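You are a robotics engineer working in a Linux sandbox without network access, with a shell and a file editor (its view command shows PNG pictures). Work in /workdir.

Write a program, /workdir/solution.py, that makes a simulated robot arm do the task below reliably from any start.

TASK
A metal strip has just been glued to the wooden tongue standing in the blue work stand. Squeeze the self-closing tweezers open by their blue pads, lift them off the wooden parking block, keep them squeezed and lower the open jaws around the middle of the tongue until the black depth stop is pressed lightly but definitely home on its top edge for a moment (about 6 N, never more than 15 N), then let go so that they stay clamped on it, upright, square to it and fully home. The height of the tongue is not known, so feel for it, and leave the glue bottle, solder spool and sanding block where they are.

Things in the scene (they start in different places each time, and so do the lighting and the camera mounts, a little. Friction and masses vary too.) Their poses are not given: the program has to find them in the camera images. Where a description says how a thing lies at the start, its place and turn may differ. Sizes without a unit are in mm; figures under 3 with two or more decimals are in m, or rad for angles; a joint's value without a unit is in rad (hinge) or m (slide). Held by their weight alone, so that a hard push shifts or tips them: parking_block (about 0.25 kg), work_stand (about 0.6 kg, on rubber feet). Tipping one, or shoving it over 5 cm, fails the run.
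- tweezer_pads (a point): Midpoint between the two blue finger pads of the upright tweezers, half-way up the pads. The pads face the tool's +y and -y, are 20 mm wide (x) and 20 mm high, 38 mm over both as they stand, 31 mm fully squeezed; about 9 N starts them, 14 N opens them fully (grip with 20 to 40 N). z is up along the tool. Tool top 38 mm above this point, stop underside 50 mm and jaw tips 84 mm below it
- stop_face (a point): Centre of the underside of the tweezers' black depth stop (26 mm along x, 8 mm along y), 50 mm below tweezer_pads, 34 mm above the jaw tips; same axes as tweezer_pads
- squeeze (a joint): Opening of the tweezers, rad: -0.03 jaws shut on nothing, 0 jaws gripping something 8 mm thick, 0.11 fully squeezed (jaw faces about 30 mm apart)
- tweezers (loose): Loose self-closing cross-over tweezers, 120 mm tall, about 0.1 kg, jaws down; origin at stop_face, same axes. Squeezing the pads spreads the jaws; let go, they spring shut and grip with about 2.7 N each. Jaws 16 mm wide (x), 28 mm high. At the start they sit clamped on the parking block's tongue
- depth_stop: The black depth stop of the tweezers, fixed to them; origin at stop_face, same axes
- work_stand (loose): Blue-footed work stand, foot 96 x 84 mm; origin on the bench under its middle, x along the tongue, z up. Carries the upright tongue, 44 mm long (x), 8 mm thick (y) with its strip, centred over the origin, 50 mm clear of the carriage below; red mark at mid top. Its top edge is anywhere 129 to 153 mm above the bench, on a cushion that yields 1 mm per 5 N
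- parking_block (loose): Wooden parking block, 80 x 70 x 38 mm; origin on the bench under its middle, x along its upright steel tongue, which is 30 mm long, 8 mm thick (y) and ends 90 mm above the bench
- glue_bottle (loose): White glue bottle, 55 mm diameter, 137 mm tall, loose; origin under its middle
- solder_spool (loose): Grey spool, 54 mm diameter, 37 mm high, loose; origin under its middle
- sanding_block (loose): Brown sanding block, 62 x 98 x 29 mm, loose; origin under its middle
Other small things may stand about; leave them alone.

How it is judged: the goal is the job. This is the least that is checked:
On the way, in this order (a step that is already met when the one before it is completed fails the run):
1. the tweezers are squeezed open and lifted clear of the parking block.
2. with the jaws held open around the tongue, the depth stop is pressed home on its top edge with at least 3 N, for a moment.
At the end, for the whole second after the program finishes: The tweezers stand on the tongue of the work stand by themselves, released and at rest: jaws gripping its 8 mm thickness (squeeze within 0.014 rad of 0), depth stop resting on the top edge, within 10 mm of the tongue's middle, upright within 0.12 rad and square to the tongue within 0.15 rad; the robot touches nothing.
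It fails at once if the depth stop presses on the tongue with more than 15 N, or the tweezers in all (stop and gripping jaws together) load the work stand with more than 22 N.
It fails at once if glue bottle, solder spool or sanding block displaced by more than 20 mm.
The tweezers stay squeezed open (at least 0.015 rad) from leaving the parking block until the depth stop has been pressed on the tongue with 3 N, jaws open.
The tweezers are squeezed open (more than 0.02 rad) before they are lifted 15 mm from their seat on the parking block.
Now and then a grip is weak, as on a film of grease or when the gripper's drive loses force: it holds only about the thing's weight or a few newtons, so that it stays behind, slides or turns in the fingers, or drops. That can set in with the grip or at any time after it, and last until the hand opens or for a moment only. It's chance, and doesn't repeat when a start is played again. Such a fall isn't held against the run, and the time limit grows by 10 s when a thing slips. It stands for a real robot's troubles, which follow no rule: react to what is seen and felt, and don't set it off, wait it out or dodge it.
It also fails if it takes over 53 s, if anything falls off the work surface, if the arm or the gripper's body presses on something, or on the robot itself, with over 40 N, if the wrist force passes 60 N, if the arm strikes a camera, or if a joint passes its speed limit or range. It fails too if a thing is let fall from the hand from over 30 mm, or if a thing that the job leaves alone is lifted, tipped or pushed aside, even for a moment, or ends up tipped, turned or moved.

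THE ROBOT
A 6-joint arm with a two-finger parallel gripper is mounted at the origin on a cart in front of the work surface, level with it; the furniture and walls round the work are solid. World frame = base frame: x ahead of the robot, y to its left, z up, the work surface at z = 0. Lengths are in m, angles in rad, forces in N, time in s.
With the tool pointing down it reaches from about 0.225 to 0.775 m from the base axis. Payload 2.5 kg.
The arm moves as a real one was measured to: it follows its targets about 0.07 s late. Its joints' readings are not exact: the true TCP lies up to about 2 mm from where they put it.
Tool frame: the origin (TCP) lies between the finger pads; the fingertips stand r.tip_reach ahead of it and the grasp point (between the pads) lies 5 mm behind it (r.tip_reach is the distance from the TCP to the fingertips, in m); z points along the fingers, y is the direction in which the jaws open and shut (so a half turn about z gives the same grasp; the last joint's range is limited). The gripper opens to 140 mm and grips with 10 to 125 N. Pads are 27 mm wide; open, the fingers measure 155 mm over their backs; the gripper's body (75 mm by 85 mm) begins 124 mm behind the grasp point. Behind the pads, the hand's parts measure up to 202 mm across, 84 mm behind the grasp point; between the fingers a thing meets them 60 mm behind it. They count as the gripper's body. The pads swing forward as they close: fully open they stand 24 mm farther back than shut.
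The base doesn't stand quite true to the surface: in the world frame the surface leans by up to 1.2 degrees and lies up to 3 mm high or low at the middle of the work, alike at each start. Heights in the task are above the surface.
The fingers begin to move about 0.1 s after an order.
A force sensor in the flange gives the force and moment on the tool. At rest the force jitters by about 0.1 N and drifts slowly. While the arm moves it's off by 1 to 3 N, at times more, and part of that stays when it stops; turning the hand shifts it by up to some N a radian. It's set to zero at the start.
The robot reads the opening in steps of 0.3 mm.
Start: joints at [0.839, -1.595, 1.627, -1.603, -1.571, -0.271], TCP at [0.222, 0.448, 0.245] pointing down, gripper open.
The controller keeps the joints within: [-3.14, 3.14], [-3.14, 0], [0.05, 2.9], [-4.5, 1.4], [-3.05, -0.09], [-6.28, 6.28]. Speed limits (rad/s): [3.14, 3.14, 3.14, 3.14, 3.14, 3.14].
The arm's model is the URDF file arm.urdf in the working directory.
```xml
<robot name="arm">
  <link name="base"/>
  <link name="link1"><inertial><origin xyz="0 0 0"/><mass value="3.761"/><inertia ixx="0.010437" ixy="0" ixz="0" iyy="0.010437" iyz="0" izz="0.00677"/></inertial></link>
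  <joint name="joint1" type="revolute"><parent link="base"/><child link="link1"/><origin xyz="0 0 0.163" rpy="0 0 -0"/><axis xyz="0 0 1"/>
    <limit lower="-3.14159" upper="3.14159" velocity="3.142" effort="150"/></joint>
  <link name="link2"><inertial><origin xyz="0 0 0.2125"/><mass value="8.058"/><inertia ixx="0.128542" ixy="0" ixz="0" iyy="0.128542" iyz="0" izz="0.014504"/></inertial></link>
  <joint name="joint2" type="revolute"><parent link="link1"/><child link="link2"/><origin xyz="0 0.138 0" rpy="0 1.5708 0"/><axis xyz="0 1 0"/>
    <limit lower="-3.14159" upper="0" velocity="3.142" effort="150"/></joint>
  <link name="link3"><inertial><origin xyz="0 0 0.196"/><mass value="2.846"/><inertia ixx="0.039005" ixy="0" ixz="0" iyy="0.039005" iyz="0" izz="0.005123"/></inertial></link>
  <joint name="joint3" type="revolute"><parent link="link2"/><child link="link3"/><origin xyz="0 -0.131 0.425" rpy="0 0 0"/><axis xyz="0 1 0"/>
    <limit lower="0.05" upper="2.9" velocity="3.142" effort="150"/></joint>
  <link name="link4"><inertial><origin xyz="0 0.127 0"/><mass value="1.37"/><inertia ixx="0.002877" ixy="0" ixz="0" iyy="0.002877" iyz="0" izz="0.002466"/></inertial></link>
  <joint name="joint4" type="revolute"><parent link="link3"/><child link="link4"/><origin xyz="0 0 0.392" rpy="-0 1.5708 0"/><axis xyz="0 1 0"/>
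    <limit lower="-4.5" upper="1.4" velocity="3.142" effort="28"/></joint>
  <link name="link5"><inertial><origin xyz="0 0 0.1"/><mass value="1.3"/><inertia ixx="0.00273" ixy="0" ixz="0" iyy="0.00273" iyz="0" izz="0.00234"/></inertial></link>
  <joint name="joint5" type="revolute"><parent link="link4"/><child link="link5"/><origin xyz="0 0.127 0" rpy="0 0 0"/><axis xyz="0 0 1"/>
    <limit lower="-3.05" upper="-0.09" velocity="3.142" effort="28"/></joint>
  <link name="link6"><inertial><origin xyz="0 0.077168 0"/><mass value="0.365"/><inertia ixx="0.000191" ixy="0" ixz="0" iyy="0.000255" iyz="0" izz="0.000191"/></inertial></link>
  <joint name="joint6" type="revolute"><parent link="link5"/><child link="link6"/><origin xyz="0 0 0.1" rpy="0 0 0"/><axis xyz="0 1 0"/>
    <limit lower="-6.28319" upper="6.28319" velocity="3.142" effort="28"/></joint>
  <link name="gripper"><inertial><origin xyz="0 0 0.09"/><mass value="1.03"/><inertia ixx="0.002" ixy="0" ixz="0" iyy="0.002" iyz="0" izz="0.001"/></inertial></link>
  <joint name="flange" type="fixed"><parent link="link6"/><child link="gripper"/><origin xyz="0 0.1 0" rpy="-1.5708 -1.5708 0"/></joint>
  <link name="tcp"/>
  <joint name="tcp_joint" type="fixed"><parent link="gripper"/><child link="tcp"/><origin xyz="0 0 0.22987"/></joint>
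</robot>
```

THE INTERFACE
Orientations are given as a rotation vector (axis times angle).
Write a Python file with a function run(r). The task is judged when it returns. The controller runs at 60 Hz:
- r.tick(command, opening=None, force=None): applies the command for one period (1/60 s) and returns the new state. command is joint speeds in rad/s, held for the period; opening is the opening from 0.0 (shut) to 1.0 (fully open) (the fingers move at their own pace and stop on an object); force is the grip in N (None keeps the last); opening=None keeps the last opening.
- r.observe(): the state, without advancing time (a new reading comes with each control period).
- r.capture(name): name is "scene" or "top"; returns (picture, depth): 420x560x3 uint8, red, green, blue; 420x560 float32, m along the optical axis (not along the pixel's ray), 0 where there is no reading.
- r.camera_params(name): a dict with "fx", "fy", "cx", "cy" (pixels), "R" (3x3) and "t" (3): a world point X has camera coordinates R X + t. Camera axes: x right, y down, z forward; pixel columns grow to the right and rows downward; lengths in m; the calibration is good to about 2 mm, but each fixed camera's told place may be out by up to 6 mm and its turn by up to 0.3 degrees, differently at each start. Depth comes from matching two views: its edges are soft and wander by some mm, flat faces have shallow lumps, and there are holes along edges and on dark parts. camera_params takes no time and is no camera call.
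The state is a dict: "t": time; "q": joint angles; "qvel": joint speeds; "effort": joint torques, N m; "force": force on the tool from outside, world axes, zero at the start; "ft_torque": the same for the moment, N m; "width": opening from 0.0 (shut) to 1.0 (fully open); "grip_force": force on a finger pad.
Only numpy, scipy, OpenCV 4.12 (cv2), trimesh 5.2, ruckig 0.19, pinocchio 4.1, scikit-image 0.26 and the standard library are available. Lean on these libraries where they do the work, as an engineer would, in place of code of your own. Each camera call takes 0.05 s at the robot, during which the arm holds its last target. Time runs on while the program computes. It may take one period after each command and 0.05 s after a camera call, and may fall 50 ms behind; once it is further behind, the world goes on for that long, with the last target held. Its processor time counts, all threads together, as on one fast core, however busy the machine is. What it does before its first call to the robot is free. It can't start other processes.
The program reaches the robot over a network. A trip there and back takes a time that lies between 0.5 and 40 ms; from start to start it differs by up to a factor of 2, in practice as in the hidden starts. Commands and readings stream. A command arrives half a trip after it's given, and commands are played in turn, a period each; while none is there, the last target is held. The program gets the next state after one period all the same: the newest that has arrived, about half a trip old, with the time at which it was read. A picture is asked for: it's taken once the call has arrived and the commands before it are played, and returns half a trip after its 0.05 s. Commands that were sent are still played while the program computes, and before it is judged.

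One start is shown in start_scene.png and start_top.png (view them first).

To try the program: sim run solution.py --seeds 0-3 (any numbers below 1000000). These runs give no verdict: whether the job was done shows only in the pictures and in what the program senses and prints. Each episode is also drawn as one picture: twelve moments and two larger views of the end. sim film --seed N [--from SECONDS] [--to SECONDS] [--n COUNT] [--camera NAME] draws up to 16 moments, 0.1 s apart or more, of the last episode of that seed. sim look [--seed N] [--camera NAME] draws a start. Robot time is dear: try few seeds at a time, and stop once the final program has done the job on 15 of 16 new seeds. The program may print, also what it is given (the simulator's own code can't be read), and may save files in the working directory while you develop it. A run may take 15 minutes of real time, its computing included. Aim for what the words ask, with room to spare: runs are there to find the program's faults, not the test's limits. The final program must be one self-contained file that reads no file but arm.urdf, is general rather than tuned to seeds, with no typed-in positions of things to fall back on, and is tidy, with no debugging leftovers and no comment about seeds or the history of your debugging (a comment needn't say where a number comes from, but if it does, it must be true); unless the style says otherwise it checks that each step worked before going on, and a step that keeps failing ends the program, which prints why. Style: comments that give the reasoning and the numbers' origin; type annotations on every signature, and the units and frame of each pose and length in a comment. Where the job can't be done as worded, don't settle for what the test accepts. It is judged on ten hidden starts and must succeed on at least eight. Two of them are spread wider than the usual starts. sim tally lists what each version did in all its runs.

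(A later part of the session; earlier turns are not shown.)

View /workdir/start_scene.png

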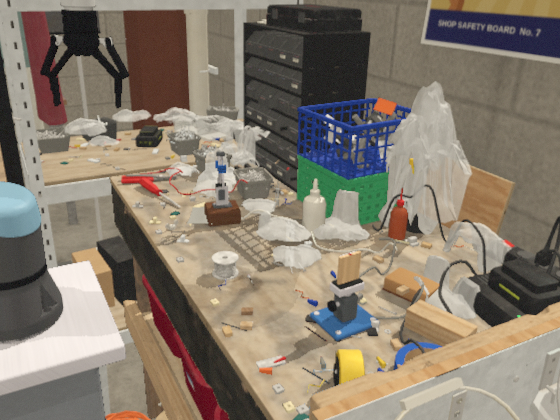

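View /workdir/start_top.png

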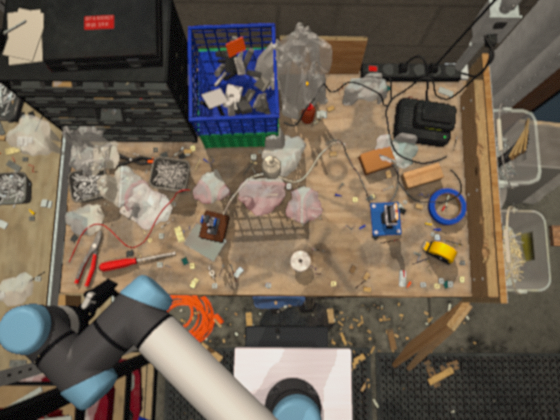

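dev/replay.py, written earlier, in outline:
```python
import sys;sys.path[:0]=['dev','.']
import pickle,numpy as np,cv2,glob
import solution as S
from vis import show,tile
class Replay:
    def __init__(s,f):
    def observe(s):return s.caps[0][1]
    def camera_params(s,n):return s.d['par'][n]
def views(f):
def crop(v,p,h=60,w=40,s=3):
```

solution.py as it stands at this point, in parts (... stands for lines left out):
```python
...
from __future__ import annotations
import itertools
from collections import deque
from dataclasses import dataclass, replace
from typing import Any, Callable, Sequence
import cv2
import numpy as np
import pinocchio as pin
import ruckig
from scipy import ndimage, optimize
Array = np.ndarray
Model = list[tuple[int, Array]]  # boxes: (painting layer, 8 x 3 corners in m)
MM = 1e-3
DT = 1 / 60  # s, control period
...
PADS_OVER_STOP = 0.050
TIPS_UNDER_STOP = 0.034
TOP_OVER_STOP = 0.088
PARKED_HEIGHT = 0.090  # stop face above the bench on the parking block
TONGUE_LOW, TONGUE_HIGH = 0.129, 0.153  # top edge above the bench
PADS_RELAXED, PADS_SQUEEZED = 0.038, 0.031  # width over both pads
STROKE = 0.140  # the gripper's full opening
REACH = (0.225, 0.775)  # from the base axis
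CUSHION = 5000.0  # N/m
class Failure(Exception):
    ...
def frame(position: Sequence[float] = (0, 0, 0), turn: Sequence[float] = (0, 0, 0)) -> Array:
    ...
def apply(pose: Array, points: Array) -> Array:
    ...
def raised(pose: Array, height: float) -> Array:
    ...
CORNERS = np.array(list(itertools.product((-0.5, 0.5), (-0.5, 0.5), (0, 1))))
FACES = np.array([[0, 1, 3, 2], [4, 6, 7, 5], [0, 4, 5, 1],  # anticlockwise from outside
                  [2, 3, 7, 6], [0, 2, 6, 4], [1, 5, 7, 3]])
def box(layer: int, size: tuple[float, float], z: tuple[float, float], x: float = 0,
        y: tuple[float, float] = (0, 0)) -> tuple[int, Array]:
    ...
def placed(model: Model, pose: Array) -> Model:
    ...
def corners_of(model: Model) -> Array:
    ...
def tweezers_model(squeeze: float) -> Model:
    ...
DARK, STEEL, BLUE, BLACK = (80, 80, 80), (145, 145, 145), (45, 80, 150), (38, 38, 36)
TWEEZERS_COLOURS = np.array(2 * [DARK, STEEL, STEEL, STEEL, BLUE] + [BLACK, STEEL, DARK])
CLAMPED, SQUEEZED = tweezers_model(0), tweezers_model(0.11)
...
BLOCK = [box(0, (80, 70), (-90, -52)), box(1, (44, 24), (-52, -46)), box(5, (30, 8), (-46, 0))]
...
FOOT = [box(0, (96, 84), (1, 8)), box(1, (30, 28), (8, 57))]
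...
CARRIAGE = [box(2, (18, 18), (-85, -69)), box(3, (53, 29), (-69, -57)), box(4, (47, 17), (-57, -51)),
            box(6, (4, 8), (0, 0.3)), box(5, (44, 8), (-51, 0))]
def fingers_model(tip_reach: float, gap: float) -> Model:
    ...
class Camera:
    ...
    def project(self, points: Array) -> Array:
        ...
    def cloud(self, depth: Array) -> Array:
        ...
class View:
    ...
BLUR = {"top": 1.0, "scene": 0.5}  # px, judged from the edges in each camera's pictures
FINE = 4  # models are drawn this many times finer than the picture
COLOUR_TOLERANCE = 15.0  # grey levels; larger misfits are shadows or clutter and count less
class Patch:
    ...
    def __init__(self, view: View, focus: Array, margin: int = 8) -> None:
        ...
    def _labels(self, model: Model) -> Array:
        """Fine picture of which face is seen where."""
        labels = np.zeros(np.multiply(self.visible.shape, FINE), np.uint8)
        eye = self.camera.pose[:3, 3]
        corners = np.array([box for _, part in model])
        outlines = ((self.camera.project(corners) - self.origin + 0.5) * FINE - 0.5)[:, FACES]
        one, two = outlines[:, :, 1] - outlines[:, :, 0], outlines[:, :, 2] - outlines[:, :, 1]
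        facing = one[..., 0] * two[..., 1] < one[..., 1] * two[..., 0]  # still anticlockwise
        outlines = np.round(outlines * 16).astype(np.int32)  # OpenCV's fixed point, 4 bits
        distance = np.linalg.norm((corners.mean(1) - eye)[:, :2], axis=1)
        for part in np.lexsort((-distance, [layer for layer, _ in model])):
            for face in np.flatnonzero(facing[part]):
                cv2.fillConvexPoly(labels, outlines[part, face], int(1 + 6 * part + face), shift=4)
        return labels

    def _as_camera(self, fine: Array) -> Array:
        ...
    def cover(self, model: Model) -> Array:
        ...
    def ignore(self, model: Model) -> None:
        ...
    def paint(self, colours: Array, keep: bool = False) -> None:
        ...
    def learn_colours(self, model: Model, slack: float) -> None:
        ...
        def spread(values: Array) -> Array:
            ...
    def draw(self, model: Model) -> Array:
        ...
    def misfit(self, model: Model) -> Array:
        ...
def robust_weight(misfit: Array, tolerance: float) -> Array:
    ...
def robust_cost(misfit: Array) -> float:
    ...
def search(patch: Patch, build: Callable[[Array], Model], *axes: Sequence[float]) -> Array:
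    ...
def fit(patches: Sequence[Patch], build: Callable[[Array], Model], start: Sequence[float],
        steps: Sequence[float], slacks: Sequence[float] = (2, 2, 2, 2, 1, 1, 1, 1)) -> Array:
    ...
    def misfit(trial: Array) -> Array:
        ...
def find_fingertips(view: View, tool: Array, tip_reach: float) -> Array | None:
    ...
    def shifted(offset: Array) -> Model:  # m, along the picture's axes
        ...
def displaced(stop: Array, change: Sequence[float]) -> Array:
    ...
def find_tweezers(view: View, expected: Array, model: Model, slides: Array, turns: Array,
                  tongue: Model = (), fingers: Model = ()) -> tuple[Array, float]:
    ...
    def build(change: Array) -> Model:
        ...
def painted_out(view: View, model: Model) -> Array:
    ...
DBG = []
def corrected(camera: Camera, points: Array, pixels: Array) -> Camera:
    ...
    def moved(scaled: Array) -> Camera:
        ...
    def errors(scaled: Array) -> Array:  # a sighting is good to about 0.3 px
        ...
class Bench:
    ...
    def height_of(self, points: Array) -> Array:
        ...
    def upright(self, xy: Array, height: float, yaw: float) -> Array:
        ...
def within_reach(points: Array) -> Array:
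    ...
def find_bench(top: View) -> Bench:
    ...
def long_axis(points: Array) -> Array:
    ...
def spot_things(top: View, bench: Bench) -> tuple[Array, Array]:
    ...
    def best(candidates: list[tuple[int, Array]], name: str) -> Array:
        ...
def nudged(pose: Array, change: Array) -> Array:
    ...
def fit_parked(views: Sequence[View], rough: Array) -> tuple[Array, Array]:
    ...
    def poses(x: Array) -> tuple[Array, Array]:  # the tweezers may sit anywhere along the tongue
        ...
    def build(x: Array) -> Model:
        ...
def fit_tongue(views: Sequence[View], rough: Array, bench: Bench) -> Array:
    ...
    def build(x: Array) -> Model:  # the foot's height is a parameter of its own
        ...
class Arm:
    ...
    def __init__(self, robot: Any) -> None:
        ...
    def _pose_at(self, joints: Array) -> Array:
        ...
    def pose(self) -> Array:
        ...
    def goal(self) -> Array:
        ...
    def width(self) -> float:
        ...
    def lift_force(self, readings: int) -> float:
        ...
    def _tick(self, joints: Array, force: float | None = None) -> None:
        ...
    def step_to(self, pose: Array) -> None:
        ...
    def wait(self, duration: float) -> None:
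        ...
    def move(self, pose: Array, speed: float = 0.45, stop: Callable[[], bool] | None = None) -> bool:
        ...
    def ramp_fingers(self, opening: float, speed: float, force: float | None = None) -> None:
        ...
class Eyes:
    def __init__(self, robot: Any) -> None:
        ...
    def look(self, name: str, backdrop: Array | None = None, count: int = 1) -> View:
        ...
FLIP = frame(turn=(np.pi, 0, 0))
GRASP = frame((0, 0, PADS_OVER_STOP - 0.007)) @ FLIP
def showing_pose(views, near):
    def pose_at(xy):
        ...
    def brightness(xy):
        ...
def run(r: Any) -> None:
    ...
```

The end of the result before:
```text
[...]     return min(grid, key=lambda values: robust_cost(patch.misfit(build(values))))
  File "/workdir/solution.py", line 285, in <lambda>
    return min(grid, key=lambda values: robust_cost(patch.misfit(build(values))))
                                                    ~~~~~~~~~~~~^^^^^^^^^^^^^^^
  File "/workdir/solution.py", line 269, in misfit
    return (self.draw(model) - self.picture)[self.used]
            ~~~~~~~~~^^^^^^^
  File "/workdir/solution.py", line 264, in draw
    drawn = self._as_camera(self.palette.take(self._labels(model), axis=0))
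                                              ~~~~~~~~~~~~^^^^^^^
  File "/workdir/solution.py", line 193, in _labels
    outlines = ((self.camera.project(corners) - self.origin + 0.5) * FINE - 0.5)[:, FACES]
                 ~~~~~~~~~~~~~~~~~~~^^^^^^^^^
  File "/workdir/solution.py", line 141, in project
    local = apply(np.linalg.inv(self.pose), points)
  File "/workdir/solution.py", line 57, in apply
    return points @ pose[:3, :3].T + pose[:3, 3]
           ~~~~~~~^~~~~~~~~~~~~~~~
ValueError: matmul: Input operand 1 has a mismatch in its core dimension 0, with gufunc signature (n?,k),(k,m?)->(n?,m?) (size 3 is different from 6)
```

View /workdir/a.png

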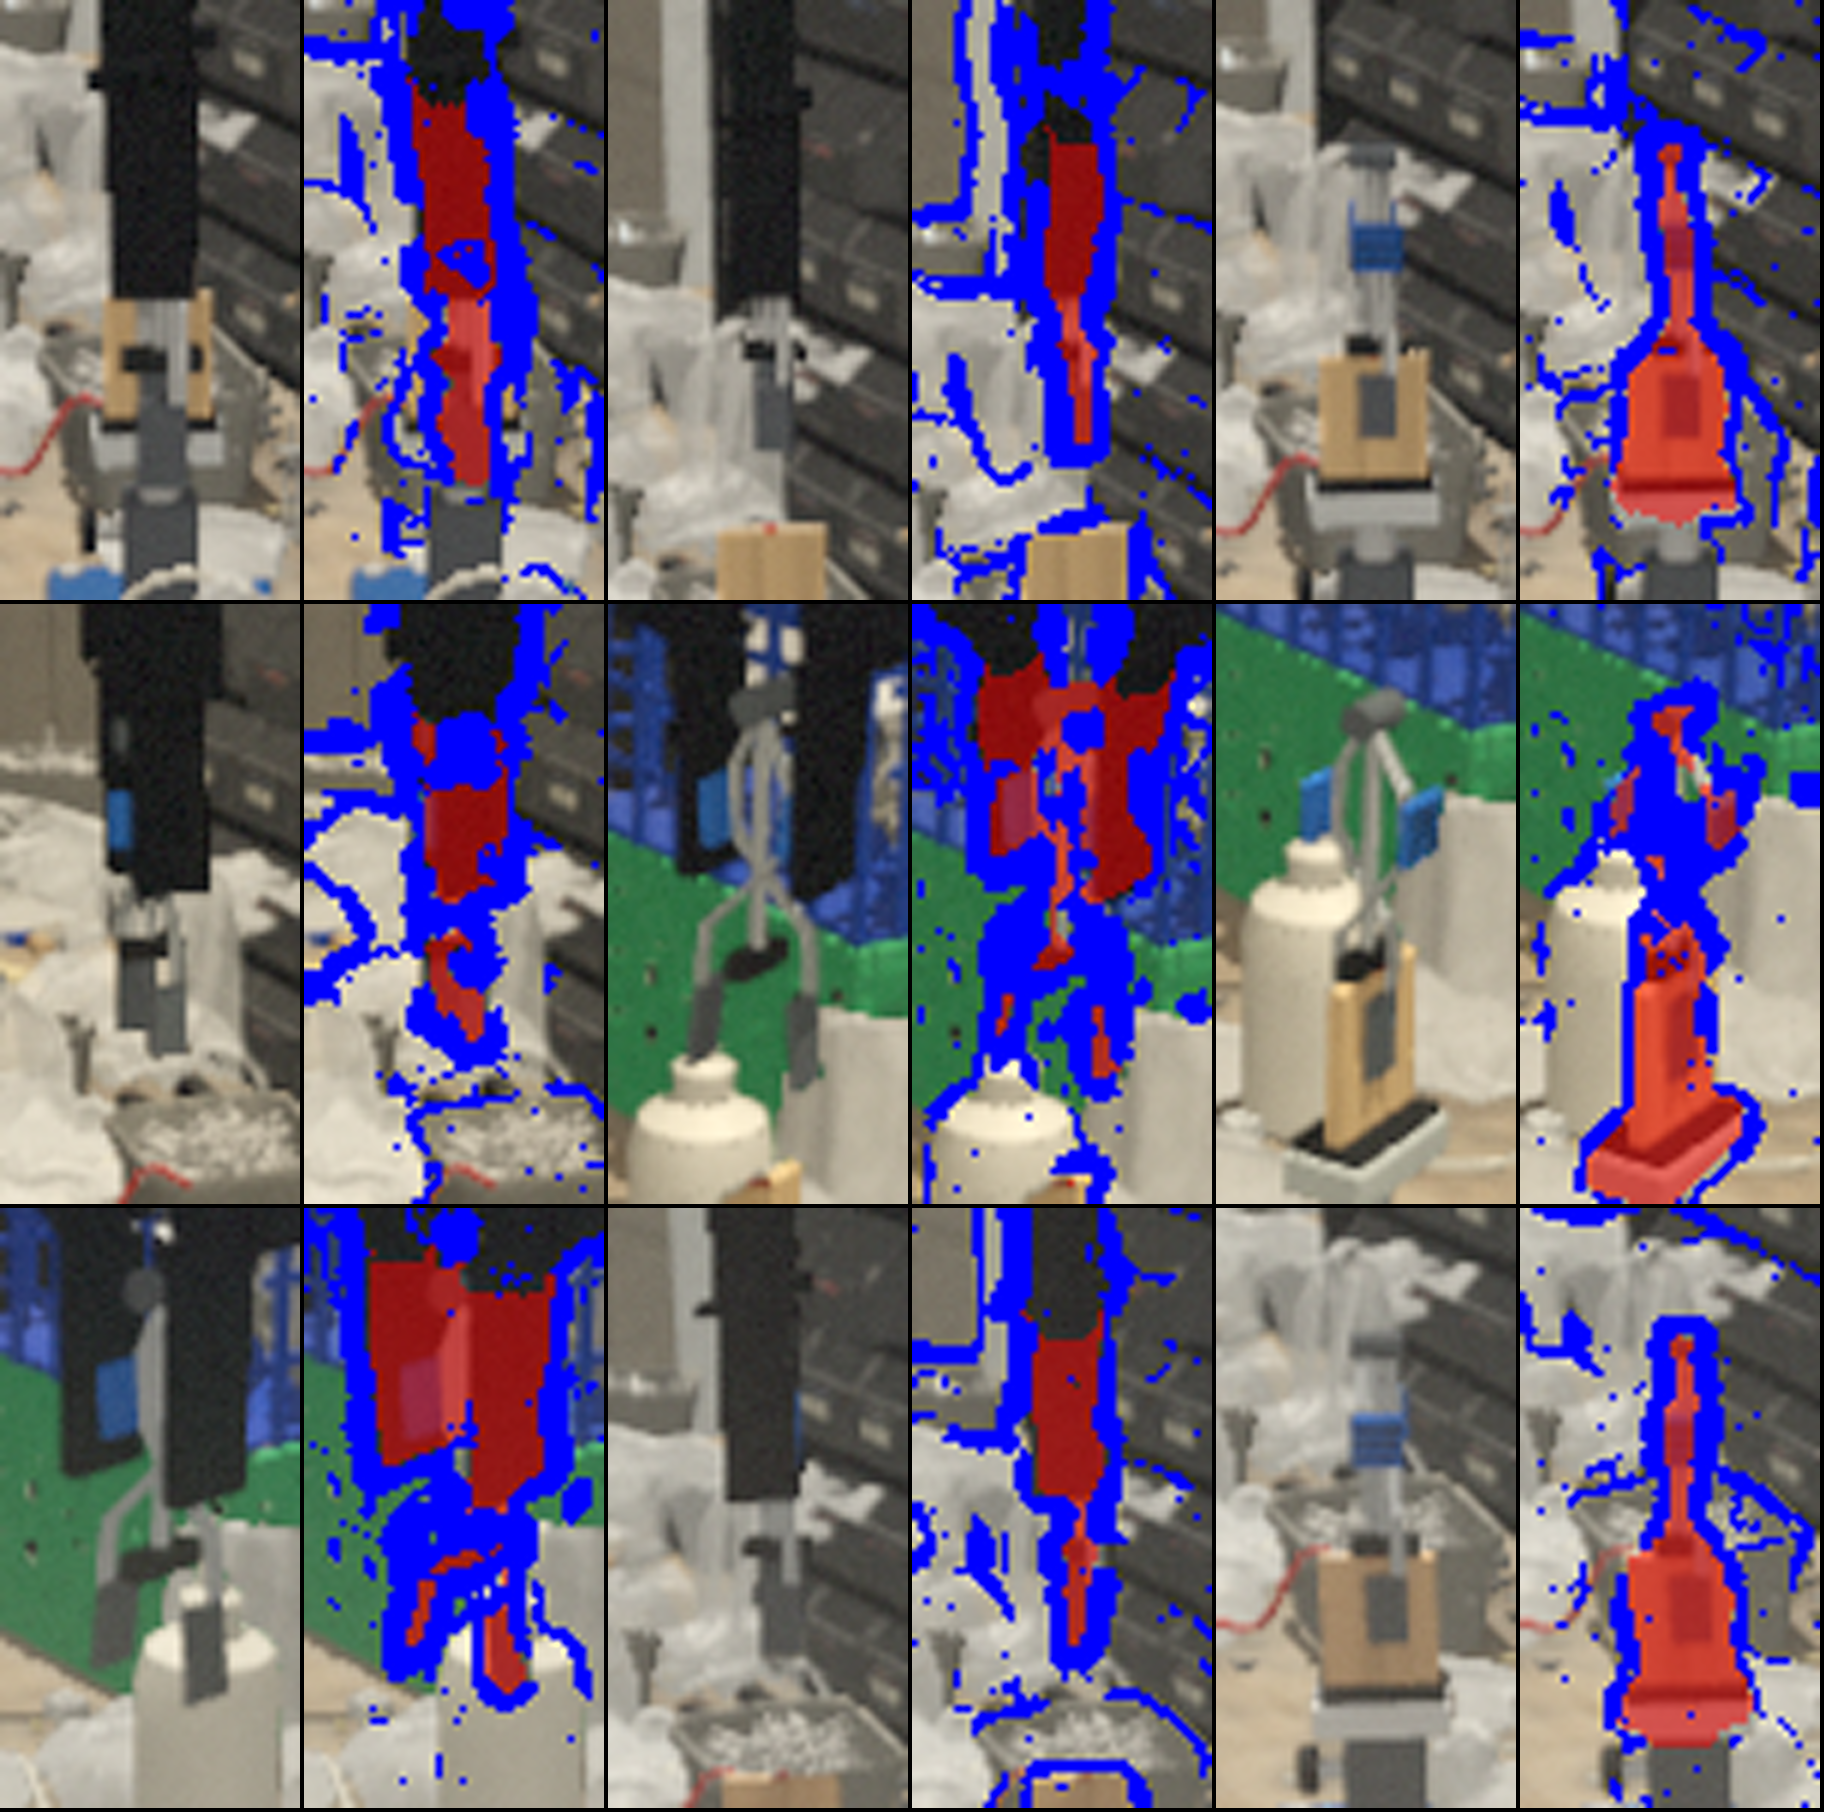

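```bash
cd /workdir; sed -i 's/\[box for _, part in model\]/[part for _, part in model]/' dev/part_vision.py; cat dev/part_vision.py dev/part_job.py > solution.py; OMP_NUM_THREADS=1 python3 dev/t5.py
```

```text
Traceback (most recent call last):
  File "/workdir/dev/t5.py", line 7, in <module>
    r,arm,first,o=setup(f);S.DBG.clear()
                  ~~~~~^^^
  File "/workdir/dev/replay.py", line 22, in setup
    px=S.find_fingertips(S.replace(v,backdrop=first[n].colour),T,.014)
  File "/workdir/solution.py", line 329, in find_fingertips
    offset = search(patch, shifted, *2 * [np.arange(-15, 16, 3) * MM])
  File "/workdir/solution.py", line 285, in search
    return min(grid, key=lambda values: robust_cost(patch.misfit(build(values))))
  File "/workdir/solution.py", line 285, in <lambda>
    return min(grid, key=lambda values: robust_cost(patch.misfit(build(values))))
                                                    ~~~~~~~~~~~~^^^^^^^^^^^^^^^
  File "/workdir/solution.py", line 269, in misfit
    return (self.draw(model) - self.picture)[self.used]
            ~~~~~~~~~^^^^^^^
  File "/workdir/solution.py", line 264, in draw
    drawn = self._as_camera(self.palette.take(self._labels(model), axis=0))
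                                              ~~~~~~~~~~~~^^^^^^^
  File "/workdir/solution.py", line 200, in _labels
    cv2.fillConvexPoly(labels, outlines[part, face], int(1 + 6 * part + face), shift=4)
    ~~~~~~~~~~~~~~~~~~^^^^^^^^^^^^^^^^^^^^^^^^^^^^^^^^^^^^^^^^^^^^^^^^^^^^^^^^^^^^^^^^^
cv2.error: OpenCV(4.12.0) /io/opencv/modules/imgproc/src/drawing.cpp:2404: error: (-215:Assertion failed) points.checkVector(2, CV_32S) >= 0 in function 'fillConvexPoly'
```

```bash
cd /workdir; sed -i 's/np.round(outlines \* 16).astype(np.int32)/np.round(outlines * 16).astype(np.int32, order="C")/' dev/part_vision.py; cat dev/part_vision.py dev/part_job.py > solution.py; OMP_NUM_THREADS=1 python3 dev/t5.py
```

```text
seat [434.4 -68.7  91.6] 1.3786299550512804 [559.4 199.4 143.9] grasped [-1. -0. -1.]
held [ 2.6 -2.  29.5] 2.02 0.2 | [-0.1 -0.  -5. ] 2.07 [-0.   0.1 -3.4] 2.07 [-0.1  0.  -2. ] 2.05 absent -0.21759981
held [  1.2  -1.4 -18.8] 2.21 0.15 | [0.  0.2 0.8] 2.25 [0.  0.3 3.6] 2.24 [ 0.   0.2 -0.5] 2.23 absent -1.1038806
seated [1.8 0.2 1.1] 1.66 0.11
seated [ 1.1 -3.8  1. ] 1.72 0.12
seated [ -2.3  -7.6 279.5] 0.54 0.13
seated [ -8.    5.6 -51.9] -0.67 0.11
seat [501.  125.2  89.1] -3.202577893848424 [ 546.7 -158.6  148.7] grasped [ 2.6  0.4 -0.3]
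held [-1.3  2.1 30.6] 2.69 0.17 | [-0.1  0.  -9.9] 2.65 [ -0.2  -0.  -16.8] 2.66 [ -0.5   0.  -30.3] 2.62 absent -1.2695901
held [-0.7  1.8 48.2] 1.91 0.19 | [-0.   0.  -2.4] 1.92 [ 0.  0. -4.] 1.92 [-0.   0.  -2.5] 1.92 absent -0.39214584
seated [-1.2 -3.8 26.8] 1.3 0.12
seated [-3.1 -0.2 17.4] 1.97 0.11
seated [ -4.1  -7.  -69.4] 0.48 0.11
seated [  5.1  -6.9 -79.8] -0.89 0.12
seat [ 498.5 -234.5   86.5] 4.195763847711365 [514.8 116.8 128.6] grasped [-3.9 -0.9  0.5]
held [ 5.7  1.7 50.4] 1.92 0.21 | [ -0.1   0.  -15.3] 1.92 [ 0.  -0.   1.4] 1.92 [ 0.  -0.   0.4] 1.92 absent -0.23910236
held [  3.4   2.2 -14.5] 2.21 0.16 | [-0.   0.1 -4.3] 2.2 [-0.   0.2 -8.9] 2.21 [-0.   0.2 -8.4] 2.21 absent -0.42938483
seated [ 4.3  0.5 10.4] 1.45 0.12
seated [ 3.4  0.5 -1.3] 1.88 0.13
seated [ 6.  -4.9  0.5] 0.36 0.13
seated [  6.4  -6.2 439.1] -0.87 0.12
```

View /workdir/a.png

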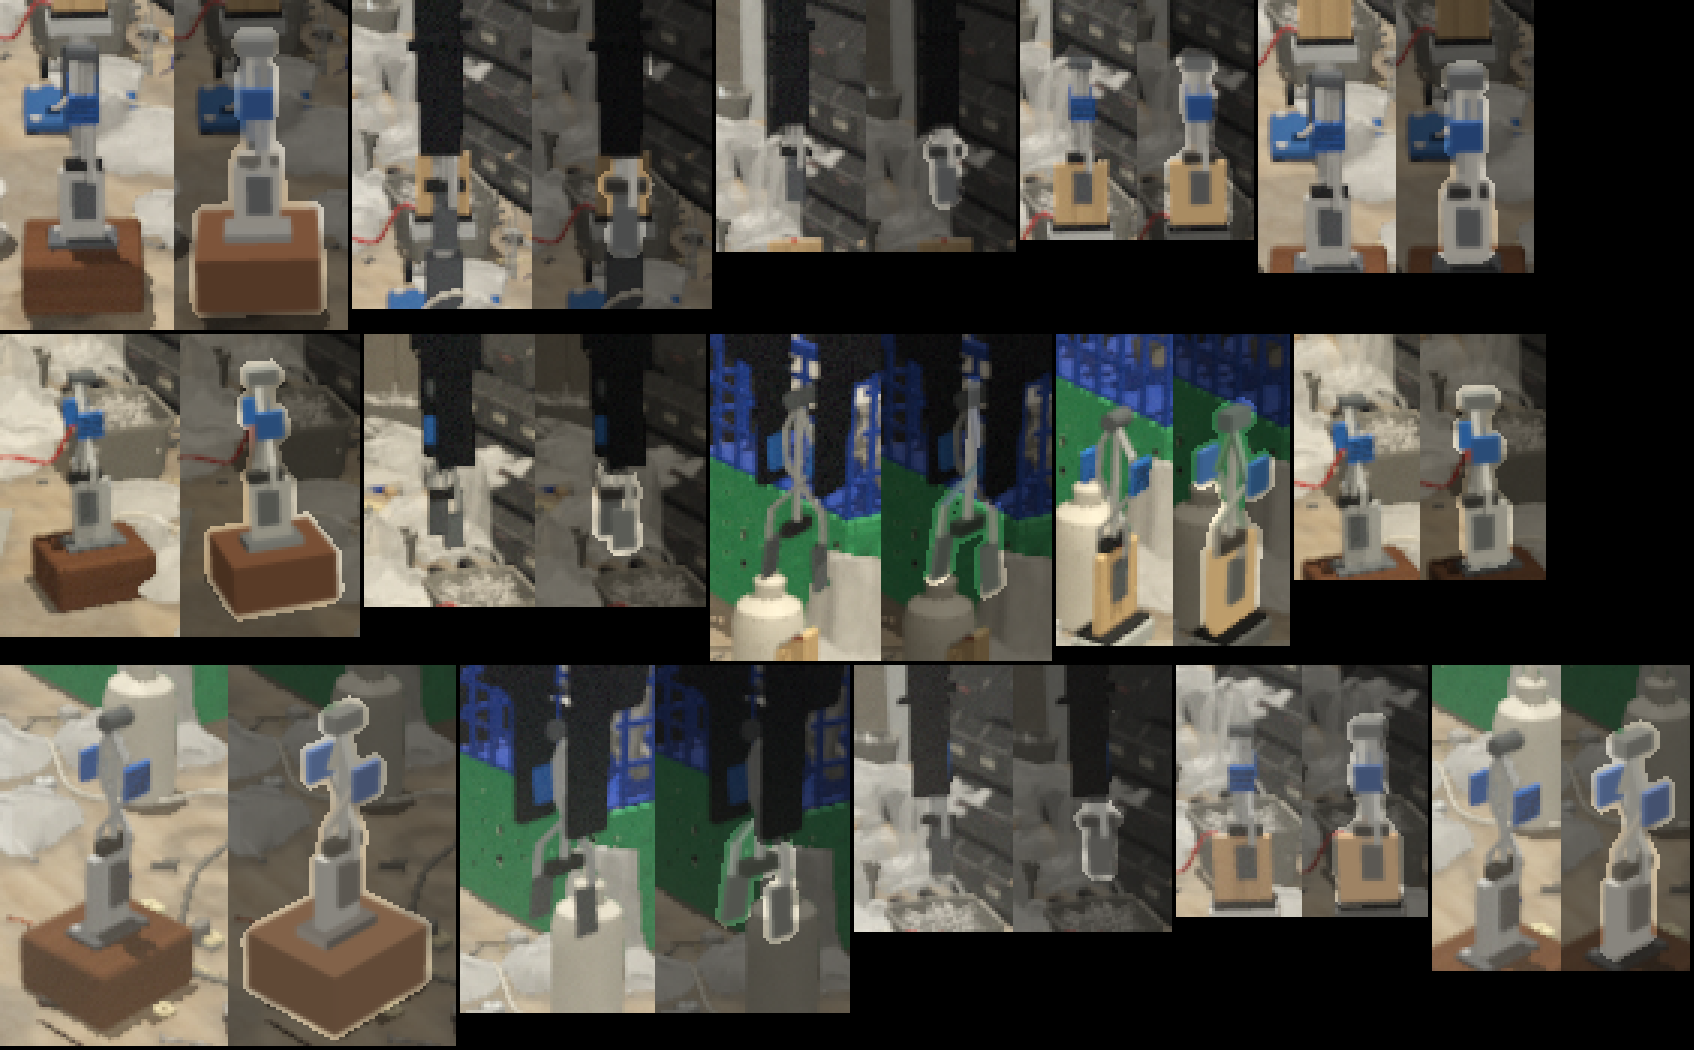

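```bash
cd /workdir; cat > dev/t6.py <<'E'
import sys;sys.path[:0]=['dev','.']
from replay import *
np.set_printoptions(precision=1,suppress=True,linewidth=200)
rows=[];rng=np.random.default_rng(0)
for f in sorted(glob.glob('data/run_*'))[-3:]:
    r,arm,first,o=setup(f);S.DBG.clear()
    b=S.find_bench(first['top']);p,t0=S.spot_things(first['top'],b);t=S.fit_tongue(first.values(),t0,b)
    rows.append(sum([show([a],m,5) for a,m in S.DBG[:2]],[]))
    seat,_=S.fit_parked(first.values(),p)
    d=lambda a,b:np.r_[(np.linalg.inv(a)@b)[:3,3],(np.linalg.inv(a)@b)[1,0]]*1e3
    print(f,d(t,t0),d(seat,p))
    for _ in range(5):
        e=rng.uniform(-1,1,4)*[.003,.003,.007,.1]
        s2,p2=S.fit_parked(first.values(),S.nudged(p,e))
        print(e*1e3,d(t,S.fit_tongue(first.values(),S.nudged(t0,e),b)),d(seat,s2),d(seat,p2))
cv2.imwrite('a.png',tile(rows))
E
OMP_NUM_THREADS=1 python3 dev/t6.py
```

View /workdir/a.png

```text
data/run_1799214211.782.pkl [ -0.2  -1.7   6.9 140.2] [ 3.2  0.6  5.1 -1.4]
[  0.8  -1.4  -6.4 -96.7] [ -0.1  -0.6   0.2 -26.9] [-0.1  0.1 -4.2  4.8] [ 1.3  0.1 -4.2  4.8]
[ 1.9  2.5  1.5 45.9] [ 0.3 -0.6  6.3 10.5] [-0.4  0.2  7.5 10.1] [ 1.6  0.2  7.5 10.1]
[  0.3   2.6   4.4 -99.5] [ -0.2  -2.5  13.3 -31.1] [-0.5  0.2 10.3 11.7] [ 1.4  0.2 10.3 11.7]
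[  2.1  -2.8   3.2 -64.9] [ 0.2 -0.9  6.3 -2.2] [-0.1  0.   5.4  4.5] [1.6 0.  5.4 4.5]
[  2.2   0.2  -2.8 -15.5] [-0.1 -0.1 -0.  -0.3] [-0.1  0.1 -3.8  5.3] [ 1.3  0.1 -3.8  5.3]
data/run_1799214212.770.pkl [  1.3   1.5   2.9 -80.7] [-2.2 -0.6  4.  34.4]
[-2.8 -2.3  2.4 29.4] [-0.  -0.   0.1  1.2] [-0.2  0.   0.1  8.4] [-3.3 -0.   0.1  8.4]
[ 0.7 -0.7  7.  96.2] [ 0.4  0.6 11.5 -2. ] [-0.4 -0.4  2.8 10.7] [-3.6 -0.4  2.8 10.7]
[  1.1   0.9   2.6 -22.2] [ 0.1 -0.   1.4  2.9] [ 0.  -0.1  0.2  1.8] [-3.3 -0.1  0.2  1.8]
[ -2.2   1.3   0.4 -38. ] [ 0.  -0.   0.1  1.3] [-0.1  0.   0.   6.2] [-3.3 -0.   0.   6.2]
[ -0.1   2.3   6.1 -28.4] [ 0.4  0.7 11.5 -7.1] [-0.3 -0.3  2.4  8.3] [-3.7 -0.3  2.4  8.3]
data/run_1799214214.421.pkl [  2.7   1.7   5.4 -22.3] [ 5.5  0.   6.6 28.7]
[  0.4  -1.1   1.3 -32.4] [ 0.  -0.1  0.2  1.7] [-0.1 -0.1  0.3 -0.6] [ 4.2 -0.1  0.3 -0.6]
[-0.7  2.3 -3.8 24.6] [ 0.   0.  -0.1 -2.2] [-0.3  0.2 -0.4 15.8] [ 4.1  0.3 -0.4 15.8]
[ -2.5   2.    4.  -52.1] [-0.2 -1.2 14.5  4.8] [-0.   0.5  4.2 12.3] [ 3.9  0.5  4.2 12.3]
[  2.3  -2.6  -2.3 -69.9] [ 0.  -0.1  0.   2.3] [-0.1 -0.4  0.1 -5.3] [ 4.4 -0.5  0.1 -5.3]
[ -0.3   1.8  -3.8 -89.6] [ 0.  -0.1 -0.  -0.6] [-0.2  0.1 -0.3 -1.4] [ 4.1  0.1 -0.3 -1.4]
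```

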